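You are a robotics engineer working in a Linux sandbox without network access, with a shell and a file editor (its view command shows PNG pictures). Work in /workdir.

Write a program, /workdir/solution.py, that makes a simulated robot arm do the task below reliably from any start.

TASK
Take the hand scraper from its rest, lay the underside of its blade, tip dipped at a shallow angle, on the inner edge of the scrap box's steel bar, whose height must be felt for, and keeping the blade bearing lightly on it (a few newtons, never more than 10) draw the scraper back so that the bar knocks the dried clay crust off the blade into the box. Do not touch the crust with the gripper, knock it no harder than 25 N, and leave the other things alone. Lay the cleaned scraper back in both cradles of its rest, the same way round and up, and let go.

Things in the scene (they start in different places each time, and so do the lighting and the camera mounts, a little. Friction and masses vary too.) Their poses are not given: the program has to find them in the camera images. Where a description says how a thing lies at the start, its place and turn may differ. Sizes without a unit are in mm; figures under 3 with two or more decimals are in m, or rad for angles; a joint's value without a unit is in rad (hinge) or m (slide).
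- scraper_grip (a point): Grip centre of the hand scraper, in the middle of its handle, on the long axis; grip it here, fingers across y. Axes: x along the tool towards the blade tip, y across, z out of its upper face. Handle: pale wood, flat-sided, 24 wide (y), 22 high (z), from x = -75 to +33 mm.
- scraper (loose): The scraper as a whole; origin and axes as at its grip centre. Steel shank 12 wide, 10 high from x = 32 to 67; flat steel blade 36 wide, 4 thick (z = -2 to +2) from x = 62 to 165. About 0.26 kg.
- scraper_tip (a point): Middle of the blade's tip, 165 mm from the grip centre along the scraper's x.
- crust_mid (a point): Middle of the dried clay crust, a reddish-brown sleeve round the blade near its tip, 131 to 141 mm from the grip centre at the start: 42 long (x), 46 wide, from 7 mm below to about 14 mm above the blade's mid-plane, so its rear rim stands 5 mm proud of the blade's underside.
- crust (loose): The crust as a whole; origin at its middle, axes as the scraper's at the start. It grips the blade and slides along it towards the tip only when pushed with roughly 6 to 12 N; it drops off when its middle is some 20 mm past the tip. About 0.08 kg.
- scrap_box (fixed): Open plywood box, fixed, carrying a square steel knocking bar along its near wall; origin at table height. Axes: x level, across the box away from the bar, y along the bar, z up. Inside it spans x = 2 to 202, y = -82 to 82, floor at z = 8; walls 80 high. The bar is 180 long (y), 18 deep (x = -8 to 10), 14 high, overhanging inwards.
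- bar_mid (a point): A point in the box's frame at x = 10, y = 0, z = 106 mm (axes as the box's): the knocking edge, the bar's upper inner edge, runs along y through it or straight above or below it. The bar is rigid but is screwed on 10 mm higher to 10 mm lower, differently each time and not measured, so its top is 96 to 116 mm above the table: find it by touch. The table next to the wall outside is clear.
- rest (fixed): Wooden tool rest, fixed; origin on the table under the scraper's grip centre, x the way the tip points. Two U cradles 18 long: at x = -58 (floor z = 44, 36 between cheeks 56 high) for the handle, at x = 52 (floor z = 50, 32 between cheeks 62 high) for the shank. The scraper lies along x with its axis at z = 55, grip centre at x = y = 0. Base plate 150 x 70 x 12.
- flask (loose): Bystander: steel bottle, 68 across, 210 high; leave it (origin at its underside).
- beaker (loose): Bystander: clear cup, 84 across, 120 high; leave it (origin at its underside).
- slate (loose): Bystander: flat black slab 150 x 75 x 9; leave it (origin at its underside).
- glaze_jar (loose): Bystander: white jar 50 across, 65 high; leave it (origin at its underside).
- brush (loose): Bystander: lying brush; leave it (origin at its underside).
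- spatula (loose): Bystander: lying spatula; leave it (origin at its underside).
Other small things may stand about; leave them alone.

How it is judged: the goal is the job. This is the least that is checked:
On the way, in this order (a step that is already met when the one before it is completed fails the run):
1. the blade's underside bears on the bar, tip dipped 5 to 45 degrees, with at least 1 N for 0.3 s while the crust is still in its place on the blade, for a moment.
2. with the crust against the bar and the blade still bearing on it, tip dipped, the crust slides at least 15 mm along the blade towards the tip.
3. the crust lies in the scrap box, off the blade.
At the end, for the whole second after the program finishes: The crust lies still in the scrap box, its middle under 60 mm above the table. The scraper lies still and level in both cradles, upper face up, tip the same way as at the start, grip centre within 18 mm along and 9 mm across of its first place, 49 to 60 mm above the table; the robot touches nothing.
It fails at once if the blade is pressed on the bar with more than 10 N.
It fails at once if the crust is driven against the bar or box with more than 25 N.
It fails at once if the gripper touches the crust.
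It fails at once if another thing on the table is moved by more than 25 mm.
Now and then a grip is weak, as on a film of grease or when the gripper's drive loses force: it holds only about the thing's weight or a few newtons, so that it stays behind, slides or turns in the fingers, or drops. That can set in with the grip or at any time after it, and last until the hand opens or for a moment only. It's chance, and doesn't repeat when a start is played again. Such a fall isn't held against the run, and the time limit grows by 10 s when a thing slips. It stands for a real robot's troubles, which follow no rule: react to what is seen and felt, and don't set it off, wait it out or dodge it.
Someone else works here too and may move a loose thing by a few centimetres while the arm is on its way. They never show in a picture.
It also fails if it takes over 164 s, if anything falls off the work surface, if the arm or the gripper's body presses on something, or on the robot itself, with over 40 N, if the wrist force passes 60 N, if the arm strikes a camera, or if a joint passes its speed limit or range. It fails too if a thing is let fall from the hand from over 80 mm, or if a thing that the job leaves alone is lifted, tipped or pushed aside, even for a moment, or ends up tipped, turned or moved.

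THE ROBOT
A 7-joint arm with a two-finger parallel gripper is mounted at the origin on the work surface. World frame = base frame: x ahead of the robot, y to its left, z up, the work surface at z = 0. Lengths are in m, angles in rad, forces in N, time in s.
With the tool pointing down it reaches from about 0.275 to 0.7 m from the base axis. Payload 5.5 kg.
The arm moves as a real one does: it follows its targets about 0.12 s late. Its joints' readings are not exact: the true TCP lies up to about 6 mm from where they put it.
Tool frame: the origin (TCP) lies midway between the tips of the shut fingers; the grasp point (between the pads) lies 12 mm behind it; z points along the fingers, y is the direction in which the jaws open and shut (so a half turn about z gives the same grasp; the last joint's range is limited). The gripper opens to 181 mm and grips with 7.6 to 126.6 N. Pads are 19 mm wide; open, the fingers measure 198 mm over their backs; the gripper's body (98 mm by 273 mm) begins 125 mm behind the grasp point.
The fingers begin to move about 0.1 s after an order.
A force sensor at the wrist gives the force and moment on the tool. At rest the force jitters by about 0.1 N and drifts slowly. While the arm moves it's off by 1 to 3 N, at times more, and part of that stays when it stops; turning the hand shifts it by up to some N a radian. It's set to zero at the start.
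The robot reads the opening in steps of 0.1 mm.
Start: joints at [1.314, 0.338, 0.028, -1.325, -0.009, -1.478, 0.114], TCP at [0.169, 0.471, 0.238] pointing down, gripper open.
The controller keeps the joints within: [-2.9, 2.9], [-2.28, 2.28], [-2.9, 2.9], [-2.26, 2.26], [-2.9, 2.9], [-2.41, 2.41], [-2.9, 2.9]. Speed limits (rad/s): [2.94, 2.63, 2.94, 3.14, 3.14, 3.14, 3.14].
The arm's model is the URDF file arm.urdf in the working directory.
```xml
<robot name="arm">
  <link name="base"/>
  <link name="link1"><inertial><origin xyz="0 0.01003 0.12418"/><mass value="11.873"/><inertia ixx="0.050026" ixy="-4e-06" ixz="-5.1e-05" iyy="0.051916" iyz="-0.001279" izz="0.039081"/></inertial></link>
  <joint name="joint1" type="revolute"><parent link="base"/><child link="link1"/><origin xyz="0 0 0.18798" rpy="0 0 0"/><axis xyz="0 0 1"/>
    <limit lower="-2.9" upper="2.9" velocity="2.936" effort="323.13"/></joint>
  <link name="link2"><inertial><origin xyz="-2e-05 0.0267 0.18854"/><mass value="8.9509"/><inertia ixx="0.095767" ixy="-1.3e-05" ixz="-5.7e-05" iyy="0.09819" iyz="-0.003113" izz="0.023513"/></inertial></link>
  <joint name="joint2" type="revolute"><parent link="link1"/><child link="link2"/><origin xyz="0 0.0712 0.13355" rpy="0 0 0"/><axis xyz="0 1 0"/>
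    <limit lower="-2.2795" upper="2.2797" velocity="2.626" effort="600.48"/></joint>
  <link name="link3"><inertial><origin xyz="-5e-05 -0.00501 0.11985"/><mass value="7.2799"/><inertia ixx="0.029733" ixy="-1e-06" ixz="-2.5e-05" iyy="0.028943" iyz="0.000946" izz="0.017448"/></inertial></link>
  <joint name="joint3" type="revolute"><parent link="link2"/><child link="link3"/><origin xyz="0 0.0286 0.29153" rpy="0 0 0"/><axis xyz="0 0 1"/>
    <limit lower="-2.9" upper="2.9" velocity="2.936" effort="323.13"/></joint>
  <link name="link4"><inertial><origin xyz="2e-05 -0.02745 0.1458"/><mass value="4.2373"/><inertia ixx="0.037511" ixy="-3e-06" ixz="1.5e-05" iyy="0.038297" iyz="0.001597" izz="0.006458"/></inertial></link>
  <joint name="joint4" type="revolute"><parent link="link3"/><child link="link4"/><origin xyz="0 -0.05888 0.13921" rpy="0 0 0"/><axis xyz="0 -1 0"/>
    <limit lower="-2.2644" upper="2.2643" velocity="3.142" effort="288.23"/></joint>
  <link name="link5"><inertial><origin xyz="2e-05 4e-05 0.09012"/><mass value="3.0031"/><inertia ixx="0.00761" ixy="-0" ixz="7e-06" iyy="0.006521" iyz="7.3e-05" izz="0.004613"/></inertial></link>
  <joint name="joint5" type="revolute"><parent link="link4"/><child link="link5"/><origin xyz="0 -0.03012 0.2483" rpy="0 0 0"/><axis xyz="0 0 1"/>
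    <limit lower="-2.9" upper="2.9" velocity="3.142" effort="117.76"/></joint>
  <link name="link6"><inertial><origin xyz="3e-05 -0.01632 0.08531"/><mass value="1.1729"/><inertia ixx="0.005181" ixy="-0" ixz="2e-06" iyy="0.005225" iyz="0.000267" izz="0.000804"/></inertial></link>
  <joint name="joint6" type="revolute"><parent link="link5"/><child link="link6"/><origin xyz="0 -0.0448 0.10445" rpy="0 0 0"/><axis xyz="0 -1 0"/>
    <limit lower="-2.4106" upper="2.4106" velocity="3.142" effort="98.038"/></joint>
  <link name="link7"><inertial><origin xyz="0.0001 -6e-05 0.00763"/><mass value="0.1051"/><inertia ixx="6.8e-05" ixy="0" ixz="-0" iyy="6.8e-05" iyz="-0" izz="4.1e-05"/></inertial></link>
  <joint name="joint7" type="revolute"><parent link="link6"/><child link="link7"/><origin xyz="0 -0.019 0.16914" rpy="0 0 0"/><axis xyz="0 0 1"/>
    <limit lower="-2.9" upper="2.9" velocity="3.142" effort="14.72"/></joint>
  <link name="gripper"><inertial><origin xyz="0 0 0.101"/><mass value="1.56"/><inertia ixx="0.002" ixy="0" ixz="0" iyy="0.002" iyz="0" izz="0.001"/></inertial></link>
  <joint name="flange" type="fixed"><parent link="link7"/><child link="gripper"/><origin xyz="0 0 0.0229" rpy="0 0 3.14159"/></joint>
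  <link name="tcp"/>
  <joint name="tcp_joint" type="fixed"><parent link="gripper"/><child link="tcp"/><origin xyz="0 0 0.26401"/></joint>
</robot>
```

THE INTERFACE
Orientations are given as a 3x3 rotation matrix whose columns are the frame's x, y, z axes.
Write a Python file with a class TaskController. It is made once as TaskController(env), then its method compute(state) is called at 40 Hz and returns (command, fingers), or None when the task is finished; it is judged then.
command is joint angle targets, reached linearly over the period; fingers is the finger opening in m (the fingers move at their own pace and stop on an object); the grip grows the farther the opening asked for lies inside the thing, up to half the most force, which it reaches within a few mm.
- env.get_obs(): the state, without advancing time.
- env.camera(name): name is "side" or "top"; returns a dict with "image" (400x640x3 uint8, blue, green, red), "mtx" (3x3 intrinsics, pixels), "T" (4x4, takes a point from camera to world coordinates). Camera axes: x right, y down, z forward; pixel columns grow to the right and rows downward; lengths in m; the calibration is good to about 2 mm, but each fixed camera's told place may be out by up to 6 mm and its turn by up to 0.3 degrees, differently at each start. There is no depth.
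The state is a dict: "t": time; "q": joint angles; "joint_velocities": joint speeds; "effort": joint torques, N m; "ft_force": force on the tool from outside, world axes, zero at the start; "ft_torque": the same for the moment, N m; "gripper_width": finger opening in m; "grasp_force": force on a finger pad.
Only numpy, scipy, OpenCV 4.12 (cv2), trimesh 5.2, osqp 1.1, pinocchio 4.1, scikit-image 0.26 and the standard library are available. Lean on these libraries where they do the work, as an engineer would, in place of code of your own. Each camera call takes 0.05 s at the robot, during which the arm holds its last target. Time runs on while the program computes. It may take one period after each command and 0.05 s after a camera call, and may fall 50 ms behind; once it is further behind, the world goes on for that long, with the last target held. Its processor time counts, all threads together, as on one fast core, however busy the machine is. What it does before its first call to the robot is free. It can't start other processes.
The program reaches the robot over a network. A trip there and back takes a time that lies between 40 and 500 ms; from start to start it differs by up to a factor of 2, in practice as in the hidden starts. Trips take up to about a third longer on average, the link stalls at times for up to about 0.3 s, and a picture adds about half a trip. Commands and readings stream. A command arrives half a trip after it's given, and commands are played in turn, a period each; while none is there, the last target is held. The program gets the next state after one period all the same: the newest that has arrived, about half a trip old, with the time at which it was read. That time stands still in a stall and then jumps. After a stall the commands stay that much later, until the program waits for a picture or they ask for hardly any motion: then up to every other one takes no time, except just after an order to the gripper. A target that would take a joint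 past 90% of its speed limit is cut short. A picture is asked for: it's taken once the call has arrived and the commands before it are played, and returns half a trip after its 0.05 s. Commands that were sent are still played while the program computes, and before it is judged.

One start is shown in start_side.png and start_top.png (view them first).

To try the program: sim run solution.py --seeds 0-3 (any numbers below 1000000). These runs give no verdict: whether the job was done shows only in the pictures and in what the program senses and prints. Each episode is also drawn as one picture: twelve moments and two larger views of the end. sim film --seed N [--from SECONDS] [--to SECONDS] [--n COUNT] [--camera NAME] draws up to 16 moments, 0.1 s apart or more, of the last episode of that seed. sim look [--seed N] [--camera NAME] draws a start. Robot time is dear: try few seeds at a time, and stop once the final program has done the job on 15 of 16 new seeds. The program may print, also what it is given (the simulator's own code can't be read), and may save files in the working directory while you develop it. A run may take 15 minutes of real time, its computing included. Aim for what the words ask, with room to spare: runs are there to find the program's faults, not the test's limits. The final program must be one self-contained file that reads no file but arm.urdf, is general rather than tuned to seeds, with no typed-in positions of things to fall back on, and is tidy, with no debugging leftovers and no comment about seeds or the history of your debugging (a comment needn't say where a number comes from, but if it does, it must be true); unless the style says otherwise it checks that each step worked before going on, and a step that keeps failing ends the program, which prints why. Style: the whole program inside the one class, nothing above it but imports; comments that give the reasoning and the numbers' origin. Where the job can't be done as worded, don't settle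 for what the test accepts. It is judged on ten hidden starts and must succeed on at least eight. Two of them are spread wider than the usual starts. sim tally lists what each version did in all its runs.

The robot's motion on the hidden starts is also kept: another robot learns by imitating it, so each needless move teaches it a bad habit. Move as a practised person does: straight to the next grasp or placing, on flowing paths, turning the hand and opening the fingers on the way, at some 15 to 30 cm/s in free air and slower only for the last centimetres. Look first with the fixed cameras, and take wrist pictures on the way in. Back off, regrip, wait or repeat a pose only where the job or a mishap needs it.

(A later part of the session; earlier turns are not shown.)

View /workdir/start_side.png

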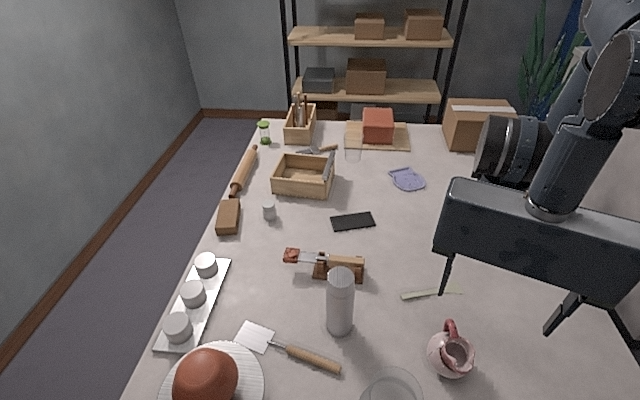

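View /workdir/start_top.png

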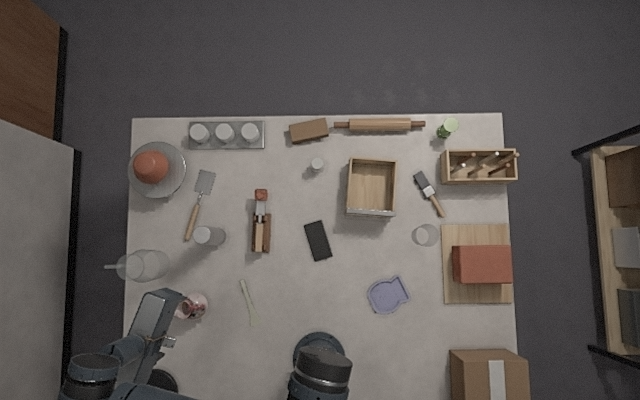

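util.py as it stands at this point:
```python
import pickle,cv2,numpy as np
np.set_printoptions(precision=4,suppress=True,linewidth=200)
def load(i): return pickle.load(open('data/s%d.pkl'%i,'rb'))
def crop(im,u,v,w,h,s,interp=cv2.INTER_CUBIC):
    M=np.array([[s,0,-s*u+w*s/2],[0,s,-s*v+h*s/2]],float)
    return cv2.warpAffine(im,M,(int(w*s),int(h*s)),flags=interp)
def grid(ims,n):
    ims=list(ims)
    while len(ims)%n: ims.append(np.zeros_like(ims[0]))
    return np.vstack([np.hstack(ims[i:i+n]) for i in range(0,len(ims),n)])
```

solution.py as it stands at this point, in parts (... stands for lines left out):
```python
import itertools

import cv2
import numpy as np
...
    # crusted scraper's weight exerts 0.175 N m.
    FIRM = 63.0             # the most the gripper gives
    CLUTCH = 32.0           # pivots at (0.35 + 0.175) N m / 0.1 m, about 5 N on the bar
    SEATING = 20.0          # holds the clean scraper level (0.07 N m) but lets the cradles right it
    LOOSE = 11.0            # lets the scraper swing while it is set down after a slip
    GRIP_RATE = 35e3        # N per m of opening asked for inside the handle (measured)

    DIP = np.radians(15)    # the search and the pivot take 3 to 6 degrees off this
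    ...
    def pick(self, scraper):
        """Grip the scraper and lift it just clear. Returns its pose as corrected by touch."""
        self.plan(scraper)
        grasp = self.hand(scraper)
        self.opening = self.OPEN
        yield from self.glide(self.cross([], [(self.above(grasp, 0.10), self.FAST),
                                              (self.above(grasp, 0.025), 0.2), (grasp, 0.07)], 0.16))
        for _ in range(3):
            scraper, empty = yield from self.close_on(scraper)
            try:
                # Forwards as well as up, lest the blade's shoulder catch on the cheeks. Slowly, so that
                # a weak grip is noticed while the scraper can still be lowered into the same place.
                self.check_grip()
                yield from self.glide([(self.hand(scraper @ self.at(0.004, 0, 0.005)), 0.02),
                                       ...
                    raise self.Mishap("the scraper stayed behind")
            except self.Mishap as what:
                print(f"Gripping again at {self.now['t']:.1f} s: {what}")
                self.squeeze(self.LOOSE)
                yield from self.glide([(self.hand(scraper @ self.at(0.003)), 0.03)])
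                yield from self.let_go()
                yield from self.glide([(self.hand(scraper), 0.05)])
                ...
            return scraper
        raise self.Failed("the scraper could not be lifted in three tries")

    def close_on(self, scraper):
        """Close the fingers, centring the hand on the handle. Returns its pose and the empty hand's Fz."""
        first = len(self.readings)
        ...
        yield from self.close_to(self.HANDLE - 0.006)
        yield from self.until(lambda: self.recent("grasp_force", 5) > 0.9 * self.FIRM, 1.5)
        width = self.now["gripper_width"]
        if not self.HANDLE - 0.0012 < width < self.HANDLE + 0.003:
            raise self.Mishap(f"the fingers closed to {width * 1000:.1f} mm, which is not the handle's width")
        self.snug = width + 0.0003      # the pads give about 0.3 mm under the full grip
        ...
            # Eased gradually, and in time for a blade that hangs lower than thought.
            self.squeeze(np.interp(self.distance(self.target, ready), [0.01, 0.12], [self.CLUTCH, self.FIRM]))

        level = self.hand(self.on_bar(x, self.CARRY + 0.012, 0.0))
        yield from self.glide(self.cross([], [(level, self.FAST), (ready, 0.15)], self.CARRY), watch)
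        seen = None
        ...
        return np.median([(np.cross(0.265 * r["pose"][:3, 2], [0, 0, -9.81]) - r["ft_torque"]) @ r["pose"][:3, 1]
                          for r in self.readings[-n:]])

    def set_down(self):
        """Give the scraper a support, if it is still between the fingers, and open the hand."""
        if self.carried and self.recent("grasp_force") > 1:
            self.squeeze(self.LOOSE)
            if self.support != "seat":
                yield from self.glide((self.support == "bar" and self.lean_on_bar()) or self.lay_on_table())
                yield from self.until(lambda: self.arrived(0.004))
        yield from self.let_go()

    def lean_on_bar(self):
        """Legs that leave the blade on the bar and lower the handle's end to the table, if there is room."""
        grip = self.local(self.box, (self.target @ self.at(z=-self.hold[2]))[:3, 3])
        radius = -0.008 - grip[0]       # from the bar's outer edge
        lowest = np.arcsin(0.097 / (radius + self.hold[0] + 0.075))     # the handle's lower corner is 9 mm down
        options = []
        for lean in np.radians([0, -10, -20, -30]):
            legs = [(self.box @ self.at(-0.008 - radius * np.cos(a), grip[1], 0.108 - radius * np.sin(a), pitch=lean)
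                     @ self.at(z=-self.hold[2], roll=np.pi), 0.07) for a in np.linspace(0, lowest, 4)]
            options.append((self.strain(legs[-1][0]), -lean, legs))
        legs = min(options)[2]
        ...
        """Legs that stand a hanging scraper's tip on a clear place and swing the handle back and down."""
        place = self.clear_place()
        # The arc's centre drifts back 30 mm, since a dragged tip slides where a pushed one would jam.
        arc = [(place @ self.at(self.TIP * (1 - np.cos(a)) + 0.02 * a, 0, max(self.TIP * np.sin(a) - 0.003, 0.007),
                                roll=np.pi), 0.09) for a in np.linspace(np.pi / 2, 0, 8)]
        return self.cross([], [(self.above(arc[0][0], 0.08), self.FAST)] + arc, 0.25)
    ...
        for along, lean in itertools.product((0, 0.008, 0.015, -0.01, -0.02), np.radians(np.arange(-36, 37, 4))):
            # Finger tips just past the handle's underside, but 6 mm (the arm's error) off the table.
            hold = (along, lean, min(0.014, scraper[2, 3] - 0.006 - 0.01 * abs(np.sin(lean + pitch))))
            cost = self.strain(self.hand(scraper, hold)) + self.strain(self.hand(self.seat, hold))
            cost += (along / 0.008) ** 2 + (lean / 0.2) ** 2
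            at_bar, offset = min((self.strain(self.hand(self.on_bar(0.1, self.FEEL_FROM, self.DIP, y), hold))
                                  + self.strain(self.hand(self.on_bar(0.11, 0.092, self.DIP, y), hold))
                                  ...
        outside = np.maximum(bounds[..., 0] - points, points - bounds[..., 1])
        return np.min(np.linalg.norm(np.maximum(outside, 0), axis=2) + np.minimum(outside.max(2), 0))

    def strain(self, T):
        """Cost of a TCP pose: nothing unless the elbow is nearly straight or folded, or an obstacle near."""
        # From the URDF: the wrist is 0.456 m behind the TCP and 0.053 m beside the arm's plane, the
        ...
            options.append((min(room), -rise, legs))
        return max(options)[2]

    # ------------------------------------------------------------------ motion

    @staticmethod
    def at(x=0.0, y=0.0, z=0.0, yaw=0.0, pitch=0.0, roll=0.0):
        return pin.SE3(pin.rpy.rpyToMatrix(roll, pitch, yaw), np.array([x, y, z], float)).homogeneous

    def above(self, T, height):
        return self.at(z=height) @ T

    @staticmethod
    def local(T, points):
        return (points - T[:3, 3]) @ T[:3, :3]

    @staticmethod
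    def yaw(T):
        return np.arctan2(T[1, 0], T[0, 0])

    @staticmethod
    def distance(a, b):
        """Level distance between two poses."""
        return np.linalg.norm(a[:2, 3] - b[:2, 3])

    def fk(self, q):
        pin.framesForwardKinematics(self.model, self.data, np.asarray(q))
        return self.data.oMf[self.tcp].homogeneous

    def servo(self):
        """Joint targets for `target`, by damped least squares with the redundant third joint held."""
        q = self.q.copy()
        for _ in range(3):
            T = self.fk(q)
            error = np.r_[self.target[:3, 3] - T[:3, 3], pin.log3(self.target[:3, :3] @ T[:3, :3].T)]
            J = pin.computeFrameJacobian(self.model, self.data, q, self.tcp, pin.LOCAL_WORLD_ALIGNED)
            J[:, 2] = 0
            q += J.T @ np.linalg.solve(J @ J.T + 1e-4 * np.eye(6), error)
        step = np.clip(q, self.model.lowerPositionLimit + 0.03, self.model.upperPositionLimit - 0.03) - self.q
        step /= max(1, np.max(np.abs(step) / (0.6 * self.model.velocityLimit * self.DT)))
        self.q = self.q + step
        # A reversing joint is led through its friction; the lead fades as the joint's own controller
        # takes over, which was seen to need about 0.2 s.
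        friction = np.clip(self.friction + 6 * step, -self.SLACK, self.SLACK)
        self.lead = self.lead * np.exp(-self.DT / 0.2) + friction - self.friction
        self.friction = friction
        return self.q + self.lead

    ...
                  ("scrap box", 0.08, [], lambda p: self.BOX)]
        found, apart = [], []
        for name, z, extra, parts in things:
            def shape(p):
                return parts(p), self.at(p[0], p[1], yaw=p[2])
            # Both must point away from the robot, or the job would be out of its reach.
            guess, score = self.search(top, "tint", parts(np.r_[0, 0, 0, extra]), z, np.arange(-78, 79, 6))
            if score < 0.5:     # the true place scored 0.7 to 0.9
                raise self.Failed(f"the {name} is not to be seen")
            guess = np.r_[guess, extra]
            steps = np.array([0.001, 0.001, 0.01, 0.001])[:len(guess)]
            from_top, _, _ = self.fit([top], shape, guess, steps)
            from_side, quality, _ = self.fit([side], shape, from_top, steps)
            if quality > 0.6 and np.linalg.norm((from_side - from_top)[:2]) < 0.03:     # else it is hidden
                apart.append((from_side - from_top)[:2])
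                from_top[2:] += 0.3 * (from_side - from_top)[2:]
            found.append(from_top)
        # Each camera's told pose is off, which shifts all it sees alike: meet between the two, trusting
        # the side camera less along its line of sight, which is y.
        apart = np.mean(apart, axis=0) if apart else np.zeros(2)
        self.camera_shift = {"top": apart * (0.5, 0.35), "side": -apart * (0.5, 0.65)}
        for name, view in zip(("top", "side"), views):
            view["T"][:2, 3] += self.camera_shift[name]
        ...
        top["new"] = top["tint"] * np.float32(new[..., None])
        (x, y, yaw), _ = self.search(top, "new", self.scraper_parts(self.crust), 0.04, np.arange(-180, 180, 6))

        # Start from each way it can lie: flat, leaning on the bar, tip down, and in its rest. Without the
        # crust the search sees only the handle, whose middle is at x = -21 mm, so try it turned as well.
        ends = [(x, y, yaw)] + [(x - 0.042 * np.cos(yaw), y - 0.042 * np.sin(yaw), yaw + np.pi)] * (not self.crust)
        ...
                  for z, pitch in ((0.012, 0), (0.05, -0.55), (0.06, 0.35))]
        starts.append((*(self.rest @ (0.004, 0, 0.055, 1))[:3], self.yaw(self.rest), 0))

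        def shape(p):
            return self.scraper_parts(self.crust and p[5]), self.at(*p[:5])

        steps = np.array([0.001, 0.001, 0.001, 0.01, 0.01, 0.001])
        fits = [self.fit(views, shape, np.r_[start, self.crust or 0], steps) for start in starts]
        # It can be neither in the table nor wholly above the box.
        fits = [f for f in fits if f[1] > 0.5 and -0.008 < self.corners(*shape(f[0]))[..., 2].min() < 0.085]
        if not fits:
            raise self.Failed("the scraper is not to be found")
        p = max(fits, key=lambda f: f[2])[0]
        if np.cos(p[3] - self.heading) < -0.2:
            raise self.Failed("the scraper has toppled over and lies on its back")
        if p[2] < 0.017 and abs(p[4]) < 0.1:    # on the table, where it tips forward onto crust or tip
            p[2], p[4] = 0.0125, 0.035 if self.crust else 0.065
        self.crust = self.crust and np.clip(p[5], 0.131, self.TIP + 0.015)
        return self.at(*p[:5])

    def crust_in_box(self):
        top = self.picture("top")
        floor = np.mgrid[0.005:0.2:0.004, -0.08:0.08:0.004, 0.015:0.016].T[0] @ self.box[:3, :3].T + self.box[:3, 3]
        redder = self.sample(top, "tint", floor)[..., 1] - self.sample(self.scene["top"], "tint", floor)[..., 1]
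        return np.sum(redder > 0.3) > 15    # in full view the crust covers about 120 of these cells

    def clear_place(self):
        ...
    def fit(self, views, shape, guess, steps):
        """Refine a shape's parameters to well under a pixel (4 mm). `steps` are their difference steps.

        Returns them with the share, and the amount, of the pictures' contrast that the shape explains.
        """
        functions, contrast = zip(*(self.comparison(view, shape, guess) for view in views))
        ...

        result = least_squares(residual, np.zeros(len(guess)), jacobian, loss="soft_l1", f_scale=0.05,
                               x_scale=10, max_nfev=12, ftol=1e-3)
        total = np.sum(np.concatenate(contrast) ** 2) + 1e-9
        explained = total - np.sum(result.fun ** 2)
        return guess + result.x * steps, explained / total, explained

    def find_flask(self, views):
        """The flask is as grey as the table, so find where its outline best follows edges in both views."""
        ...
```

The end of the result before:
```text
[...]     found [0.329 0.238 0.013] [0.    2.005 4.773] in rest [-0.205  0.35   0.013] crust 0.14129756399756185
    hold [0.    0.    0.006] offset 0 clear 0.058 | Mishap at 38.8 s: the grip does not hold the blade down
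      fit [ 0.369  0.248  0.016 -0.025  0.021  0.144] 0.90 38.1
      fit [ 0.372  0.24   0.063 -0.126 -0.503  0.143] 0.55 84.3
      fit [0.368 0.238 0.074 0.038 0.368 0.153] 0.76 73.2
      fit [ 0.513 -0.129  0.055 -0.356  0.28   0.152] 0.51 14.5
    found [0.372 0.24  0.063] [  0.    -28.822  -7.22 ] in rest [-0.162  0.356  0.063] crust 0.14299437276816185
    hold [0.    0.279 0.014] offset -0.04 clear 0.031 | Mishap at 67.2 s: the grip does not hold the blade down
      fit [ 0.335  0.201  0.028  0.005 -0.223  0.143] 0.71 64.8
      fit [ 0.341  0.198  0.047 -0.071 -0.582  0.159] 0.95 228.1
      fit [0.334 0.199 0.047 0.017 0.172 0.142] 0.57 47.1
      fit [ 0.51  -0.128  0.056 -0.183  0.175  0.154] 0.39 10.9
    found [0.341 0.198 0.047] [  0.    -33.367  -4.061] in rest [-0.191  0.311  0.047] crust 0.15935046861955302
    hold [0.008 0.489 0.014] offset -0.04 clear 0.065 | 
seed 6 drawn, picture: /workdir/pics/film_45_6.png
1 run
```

```bash
cd /workdir; sim film --seed 4 --from 10.5 --to 19 --n 16; sim film --seed 10 --from 33 --to 36 --n 4; ls -t pics | head -3; python - <<'E'
from util import *
import glob
ims=[]
for f in sorted(glob.glob('logs/f*')):
    D=pickle.load(open(f,'rb'));print(f)
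    p={n:v['image'] for n,_,v,_ in D['pics'][2:]}
    ims.append(np.hstack([cv2.resize(p['top'][130:290,170:440],None,fx=2,fy=2,interpolation=cv2.INTER_CUBIC),cv2.resize(p['side'][140:340,220:440],None,fx=1.6,fy=1.6,interpolation=cv2.INTER_CUBIC)]))
cv2.imwrite('pics/z.png',grid(ims,2))
E
```

View /workdir/pics/z.png

View /workdir/pics/part_4_4.png

View /workdir/pics/film_44_10.png

View /workdir/pics/film_45_6.png

```text
picture: /workdir/pics/part_4_4.png
picture: /workdir/pics/part_5_10.png
part_5_10.png
part_4_4.png
film_45_6.png
logs/f18691892258.pkl
logs/f18736897745.pkl
logs/f18778986050.pkl
logs/f18828106442.pkl
logs/f18876470172.pkl
logs/f18908082003.pkl
logs/f18948868925.pkl
```

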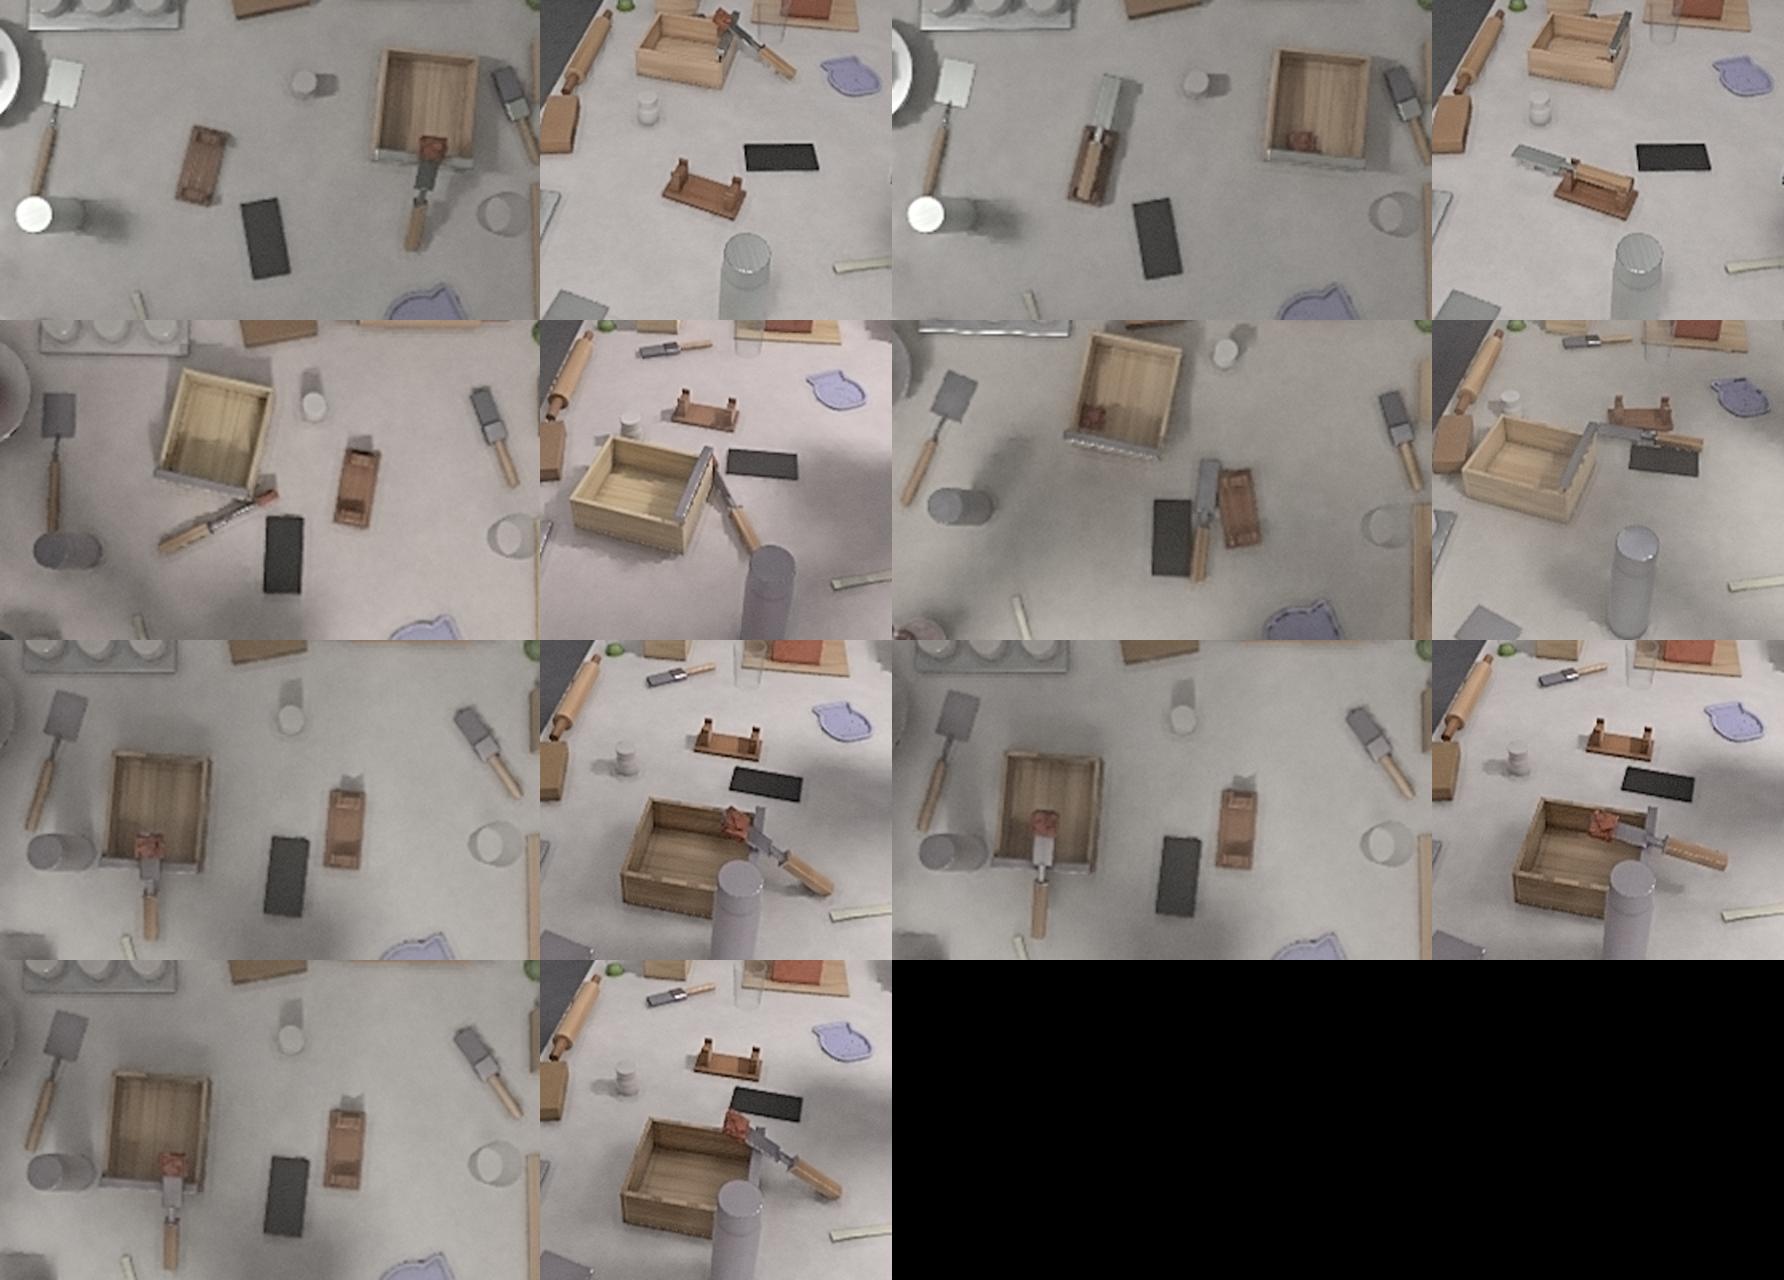

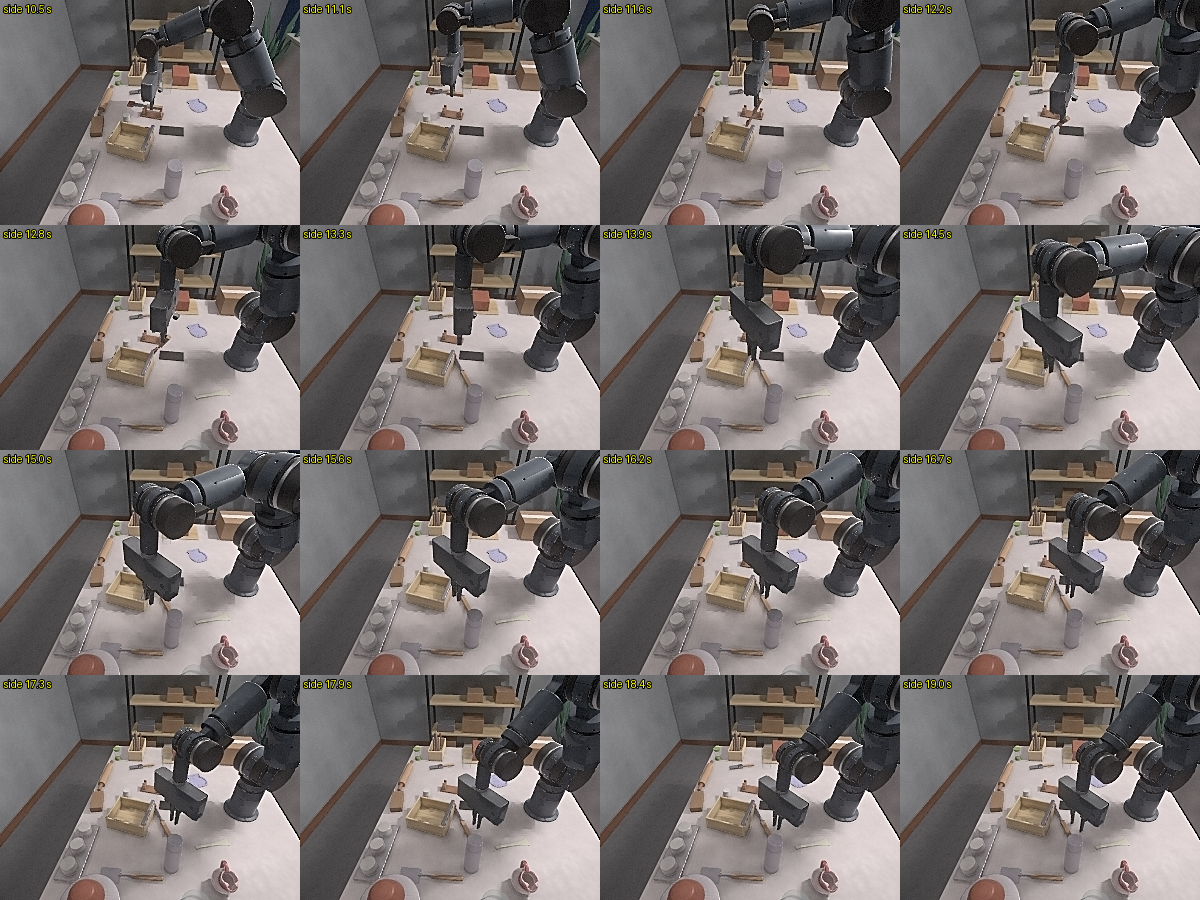

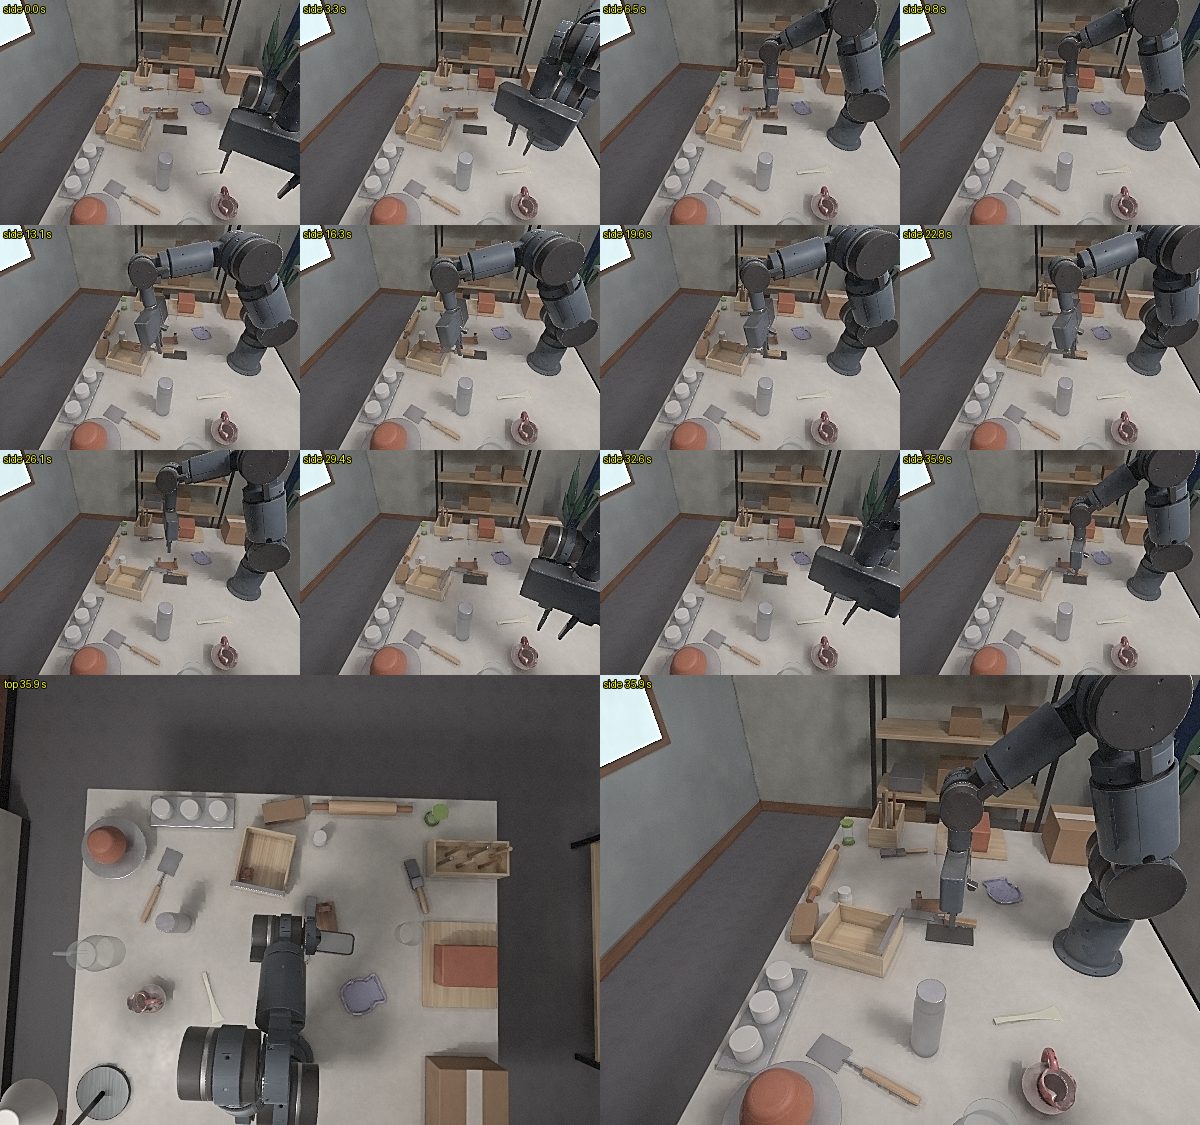

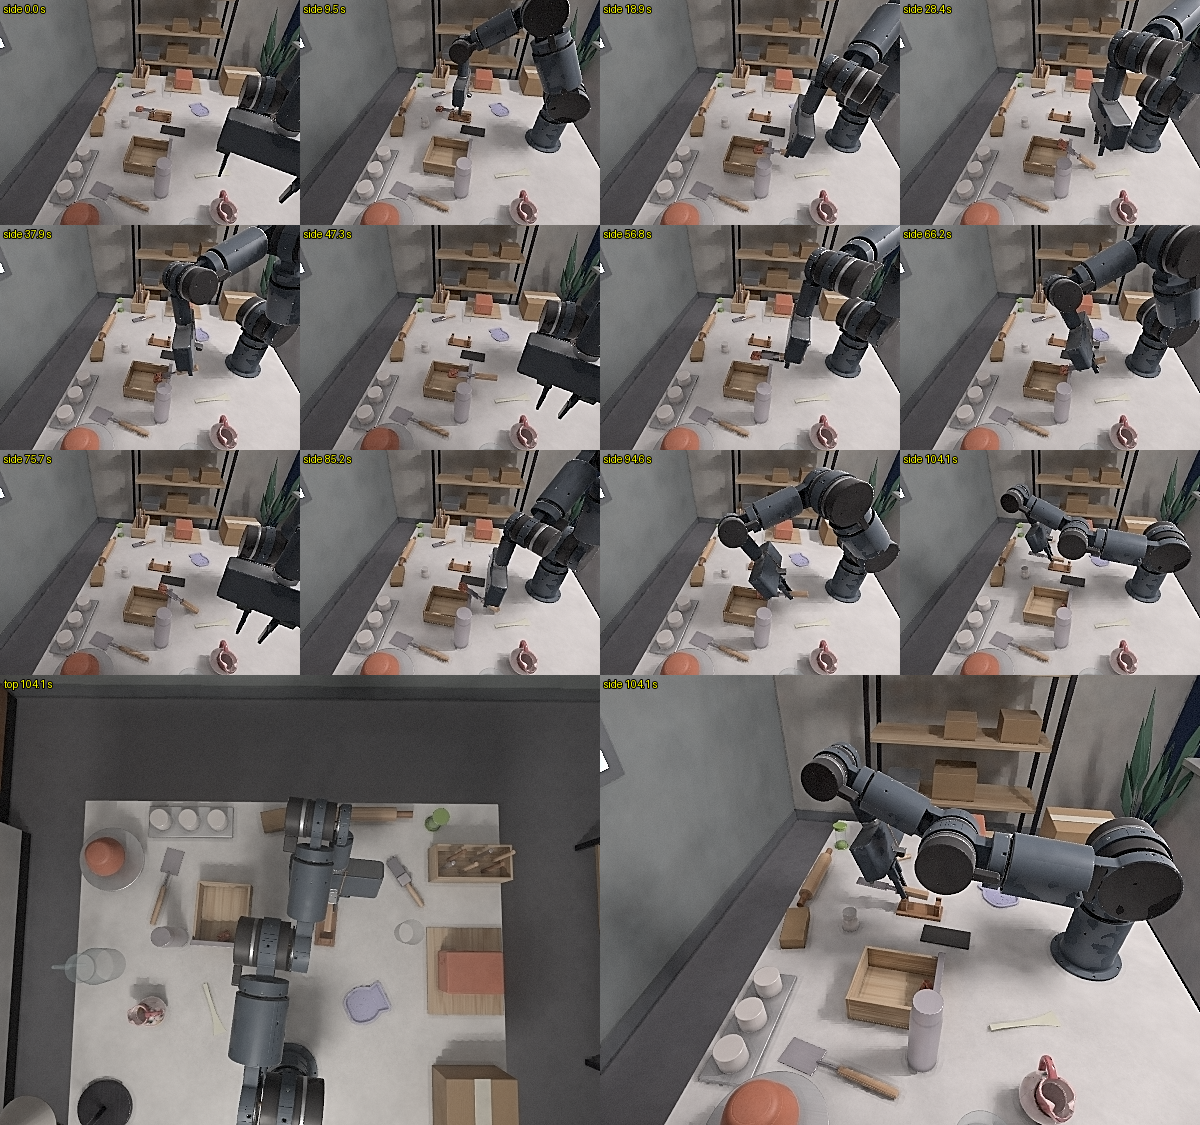

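```bash
cd /workdir; python - <<'E'
s=open('solution.py').read()
def rep(a,b,n=1):
    global s
    assert s.count(a)>=1,a
    s=s.replace(a,b)
def between(a,b,new):
    global s
    i=s.index(a);j=s.index(b,i);s=s[:i]+new+s[j:]
rep("import itertools\n","import contextlib\nimport itertools\n")
rep('''    SEATING = 20.0          # holds the clean scraper level (0.07 N m) but lets the cradles right it
    LOOSE = 11.0            # lets the scraper swing while it is set down after a slip
''','''    SEATING = 20.0          # still holds the scraper level, but lets whatever it is set on turn it
''')
rep("                self.squeeze(self.LOOSE)\n                yield from self.glide([(self.hand(scraper @","                self.squeeze(self.SEATING)\n                yield from self.glide([(self.hand(scraper @")
between("        grasp = self.hand(scraper)\n","        for _ in range(3):",'''        grasp = self.hand(scraper)
        low = max(0, 0.018 - grasp[2, 3])       # only after a mishap: the slate or the rest's plate may be under a finger
        self.opening = self.OPEN
        yield from self.glide(self.cross([(self.above(grasp, 0.10), self.FAST), (self.above(grasp, 0.025 + low), 0.2),
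                                          (self.above(grasp, low), 0.07)], 0.16))
        if low:
            yield from self.feel_down(grasp[2, 3])
            self.hold[2] -= self.target[2, 3] - grasp[2, 3]
''')
rep('''    def close_on(self''','''    def feel_down(self, z):
        """Lower the open hand to height z, or to just above whatever it meets first."""
        yield from self.until(lambda: self.arrived(0.003))
        free = self.recent("ft_force")[2]
        for self.target in self.route([(self.above(self.target, z - self.target[2, 3]), 0.0015)]):
            yield       # the bare arm is as stiff as 20 N/mm, hence 1.5 mm/s
            if self.now["ft_force"][2] > free + 3:
                yield from self.glide([(self.above(self.now["pose"], 0.0015), 0.02)])
                return

    def close_on(self''')
rep('''        if not self.HANDLE - 0.0012 < width''','''        if abs(width - 0.022) < 0.0008:     # the handle's height
            yield from self.let_go()
            raise self.Failed("the scraper has fallen on its side, and this hand cannot turn it over")
        if not self.HANDLE - 0.0012 < width''')
rep("self.cross([], ","self.cross(")
rep("level = self.hand(self.on_bar(x, self.CARRY + 0.012, 0.0))","level = self.above(self.hand(self.on_bar(x, height, 0.0)), 0.06)")
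between("    def set_down(self)","    def lean_on_bar",'''    def set_down(self):
        """Give the scraper a support, if it is still between the fingers, and open the hand."""
        def watch():
            if self.recent("grasp_force", 5) < 0.5:
                raise self.Mishap("the scraper has dropped")
            # A greasy grip needs all its force for as long as the scraper hangs free.
            self.squeeze(force if self.distance(self.target, legs[-1][0]) < 0.21 and self.target[2, 3] < 0.185 else self.FIRM)

        if self.carried and self.support != "seat":
            legs = self.support == "bar" and self.lean_on_bar()
            force, legs = (self.CLUTCH, legs) if legs else (self.SEATING, self.lay_on_table())
            with contextlib.suppress(self.Mishap):
                watch()
                yield from self.glide(legs, watch)
                yield from self.until(lambda: self.arrived(0.004))
        yield from self.let_go()

''')
rep("0, max(self.TIP * np.sin(a) - 0.003, 0.007),","0, max(self.TIP * np.sin(a) - 0.003, 0.009),")
between("    def strain(self","    # ------------------------------------------------------------------ motion",'''    @staticmethod
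    def reach(T):
        """Distance from shoulder to wrist: 0.784 m with the elbow straight, 0.34 m at its other limit."""
        # From the URDF: the wrist is 0.456 m behind the TCP and 0.053 m beside the arm's plane, and the
        # shoulder 0.3215 m up.
        wrist = T[:3, 3] - 0.456 * T[:3, 2]
        return np.sqrt(max(0, wrist[0] ** 2 + wrist[1] ** 2 - 0.053 ** 2) + (wrist[2] - 0.3215) ** 2)

    def strain(self, T):
        """Cost of a TCP pose: nothing unless the elbow is nearly straight or folded, or an obstacle near."""
        reach = self.reach(T)
        return ((max(0, reach - 0.74) / 0.012) ** 3 + (max(0, reach - 0.77) / 0.002) ** 3
                + (max(0, 0.41 - reach) / 0.015) ** 3 + (max(0, 0.03 - self.clearance(T)) / 0.007) ** 3)

    def above(self, T, height):
        """The pose raised by `height`, giving up as much lean as that would put out of reach."""
        raised = self.at(z=height) @ T
        options = [raised @ self.at(pitch=a) for a in np.arange(0, 0.4, 0.02)]
        return next((pose for pose in options if self.reach(pose) <= max(0.755, self.reach(T))), raised)

    def cross(self, legs, height):
        """Prefix the legs with a crossing at `height`, or higher if the flask is in the way."""
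        ends = self.target, legs[0][0]
        if self.distance(*ends) < 0.03:
            return legs
        options = []
        for rise in (0, 0.04, 0.08, 0.12):
            way = [(self.above(T, max(0, height + rise - T[2, 3])), self.FAST) for T in ends] + legs
            room = [self.clearance(T) for T in self.route(way)[::3]]
            if min(room) > min(0.03, room[0], room[-1]) - 0.003:
                return way
            options.append((min(room), -rise, way))
        return max(options)[2]

''')
rep('''    def above(self, T, height):
        return self.at(z=height) @ T

''','')
rep('''            cost = self.strain(self.hand(scraper, hold)) + self.strain(self.hand(self.seat, hold))
''','''            pivoted = np.add(hold, (0, 0.05, 0))    # as it will be after the stroke
            cost = self.strain(self.hand(scraper, hold)) + self.strain(self.hand(self.seat, pivoted))
''')
rep('''        step = np.clip(q, self''','''        q[3] = min(q[3], -0.15)     # the elbow must not pass through straight
        step = np.clip(q, self''')
between("        # Start from each way it can lie","        # It can be neither",'''        def shape(p):
            return self.scraper_parts(self.crust and p[5]), self.at(*p[:5])

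        # The search gives the line of sight to the handle's middle (x = -21 mm) and roughly the heading;
        # without the crust, either end may be the tip. Try heights and slopes along that line, refine
        # the best few, and with them the place in the rest.
        eye, seen = top["T"][:3, 3], (self.at(x, y, 0.04, yaw) @ (-0.021, 0, 0, 1))[:3]
        starts = []
        for z, pitch, end, turn in itertools.product(np.arange(0.012, 0.11, 0.018), np.arange(-0.75, 0.8, 0.15),
                                                     [0] if self.crust else [0, np.pi], (-0.08, 0, 0.08)):
            middle = eye + (seen - eye) * (eye[2] - z) / (eye[2] - seen[2])
            grip = (self.at(*middle, yaw + end + turn, pitch) @ (0.021, 0, 0, 1))[:3]
            starts.append(np.r_[grip, yaw + end + turn, pitch, self.crust or 0])
        starts = sorted((p for p in starts if self.may_lie(*shape(p))), key=lambda p: -self.explained(views, shape, p))[:4]
        starts.append(np.r_[(self.rest @ (0.004, 0, 0.055, 1))[:3], self.yaw(self.rest), 0, self.crust or 0])
        steps = np.array([0.001, 0.001, 0.001, 0.01, 0.01, 0.001])
        fits = [self.fit(views, shape, self.fit(views, shape, p, 2 * steps)[0], steps) for p in starts]
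''')
between("        # It can be neither","        if not fits",'''        fits = [p for p, quality in fits if quality > 0.6 and self.may_lie(*shape(p))]
''')
rep("p = max(fits, key=lambda f: f[2])[0]","p = max(fits, key=lambda p: self.explained(views, shape, p))")
rep('''    def crust_in_box''','''    def may_lie(self, parts, T):
        """A thing at rest is neither in the table nor wholly above the bar."""
        return -0.008 < self.corners(parts, T)[..., 2].min() < 0.105

    def crust_in_box''')
rep('''        total = np.sum(np.concatenate(contrast) ** 2) + 1e-9
        explained = total - np.sum(result.fun ** 2)
        return guess + result.x * steps, explained / total, explained
''','''        return guess + result.x * steps, 1 - np.sum(result.fun ** 2) / np.sum(np.concatenate(contrast) ** 2)

    def explained(self, views, shape, p):
        """How much of the pictures' contrast the shape accounts for; comparable between places."""
        comparisons = (self.comparison(view, shape, p) for view in views)
        return sum(np.sum(contrast ** 2) - np.sum(residual(p) ** 2) for residual, contrast in comparisons)
''')
rep("Returns them with the share, and the amount, of the","Returns them with the share of the")
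rep("from_top, _, _ =","from_top, _ =");rep("from_side, quality, _ =","from_side, quality =")
rep("np.sum(redder > 0.3) > 15    # in full","np.sum(redder > 0.25) > 10   # in full")
open('solution.py','w').write(s)
s=open('dev.py').read()
i=s.index("    def fit(");j=s.index("    def plan(");s=s[:i]+s[j:]
open('dev.py','w').write(s)
E
cat > off2.py <<'E'
import solution,glob,time,pinocchio as pin
from util import *
ims=[]
for f in sorted(glob.glob('logs/f*')):
    D=pickle.load(open(f,'rb'));pics=[dict(v) for _,_,v,_ in D['pics']]
    for v,n in zip(pics[2:],('top','side')): v['T']=v['T'].copy();v['T'][:2,3]-=D['shift'][n]
    class Env:
        def camera(s,n): return pics.pop(0)
    c=solution.TaskController(Env());P=list(pics);c.survey();c.crust=D['crust'] and c.crust;c.heading=0;t=time.process_time()
    try: T=c.find_scraper()
    except c.Failed as e: print(f,e);continue
    print(f,T[:3,3],np.degrees(pin.rpy.matrixToRpy(T[:3,:3].copy())).round(1),c.crust,c.seated(T),'%.1f s'%(time.process_time()-t))
    for v,n in zip(P[2:],('top','side')):
        v=dict(v);v['T']=c.at(*c.camera_shift[n])@v['T'];lo=(c.project(v,(T@[.04,0,0,1])[:3])-55).astype(int)
        im=cv2.resize(v['image'][lo[1]:lo[1]+110,lo[0]:lo[0]+110],None,fx=4,fy=4,interpolation=cv2.INTER_CUBIC);L=c.draw(v,c.scraper_parts(c.crust),T,lo,(110,110))
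        im[(L!=np.roll(L,1,0))|(L!=np.roll(L,1,1))]=(0,255,0);ims.append(im)
cv2.imwrite('pics/z.png',grid(ims,4))
E
python off2.py
```

View /workdir/pics/z.png

```text
logs/f18691892258.pkl [ 0.4401 -0.2483  0.05  ] [  0.  -33.4  -8. ] 0.14971658987735328 False 5.3 s
logs/f18736897745.pkl [0.5453 0.1691 0.0597] [  0.    5.9 -18.6] None False 3.6 s
logs/f18778986050.pkl [0.4589 0.1872 0.0182] [  0.    5.6 -62.4] 0.15562859110908975 False 5.8 s
logs/f18828106442.pkl [ 0.4104 -0.0578  0.0125] [ 0.   3.7 -4.4] None False 4.8 s
logs/f18876470172.pkl [0.3577 0.2367 0.0508] [  0.  -35.8  -4.2] 0.1396389875199088 False 17.6 s
logs/f18908082003.pkl [0.3713 0.2334 0.0918] [  0. -12.  -3.] 0.14281725951784965 False 10.9 s
logs/f18948868925.pkl [0.3409 0.1974 0.0477] [  0.  -32.6  -4.4] 0.15818745217281396 False 16.7 s
```

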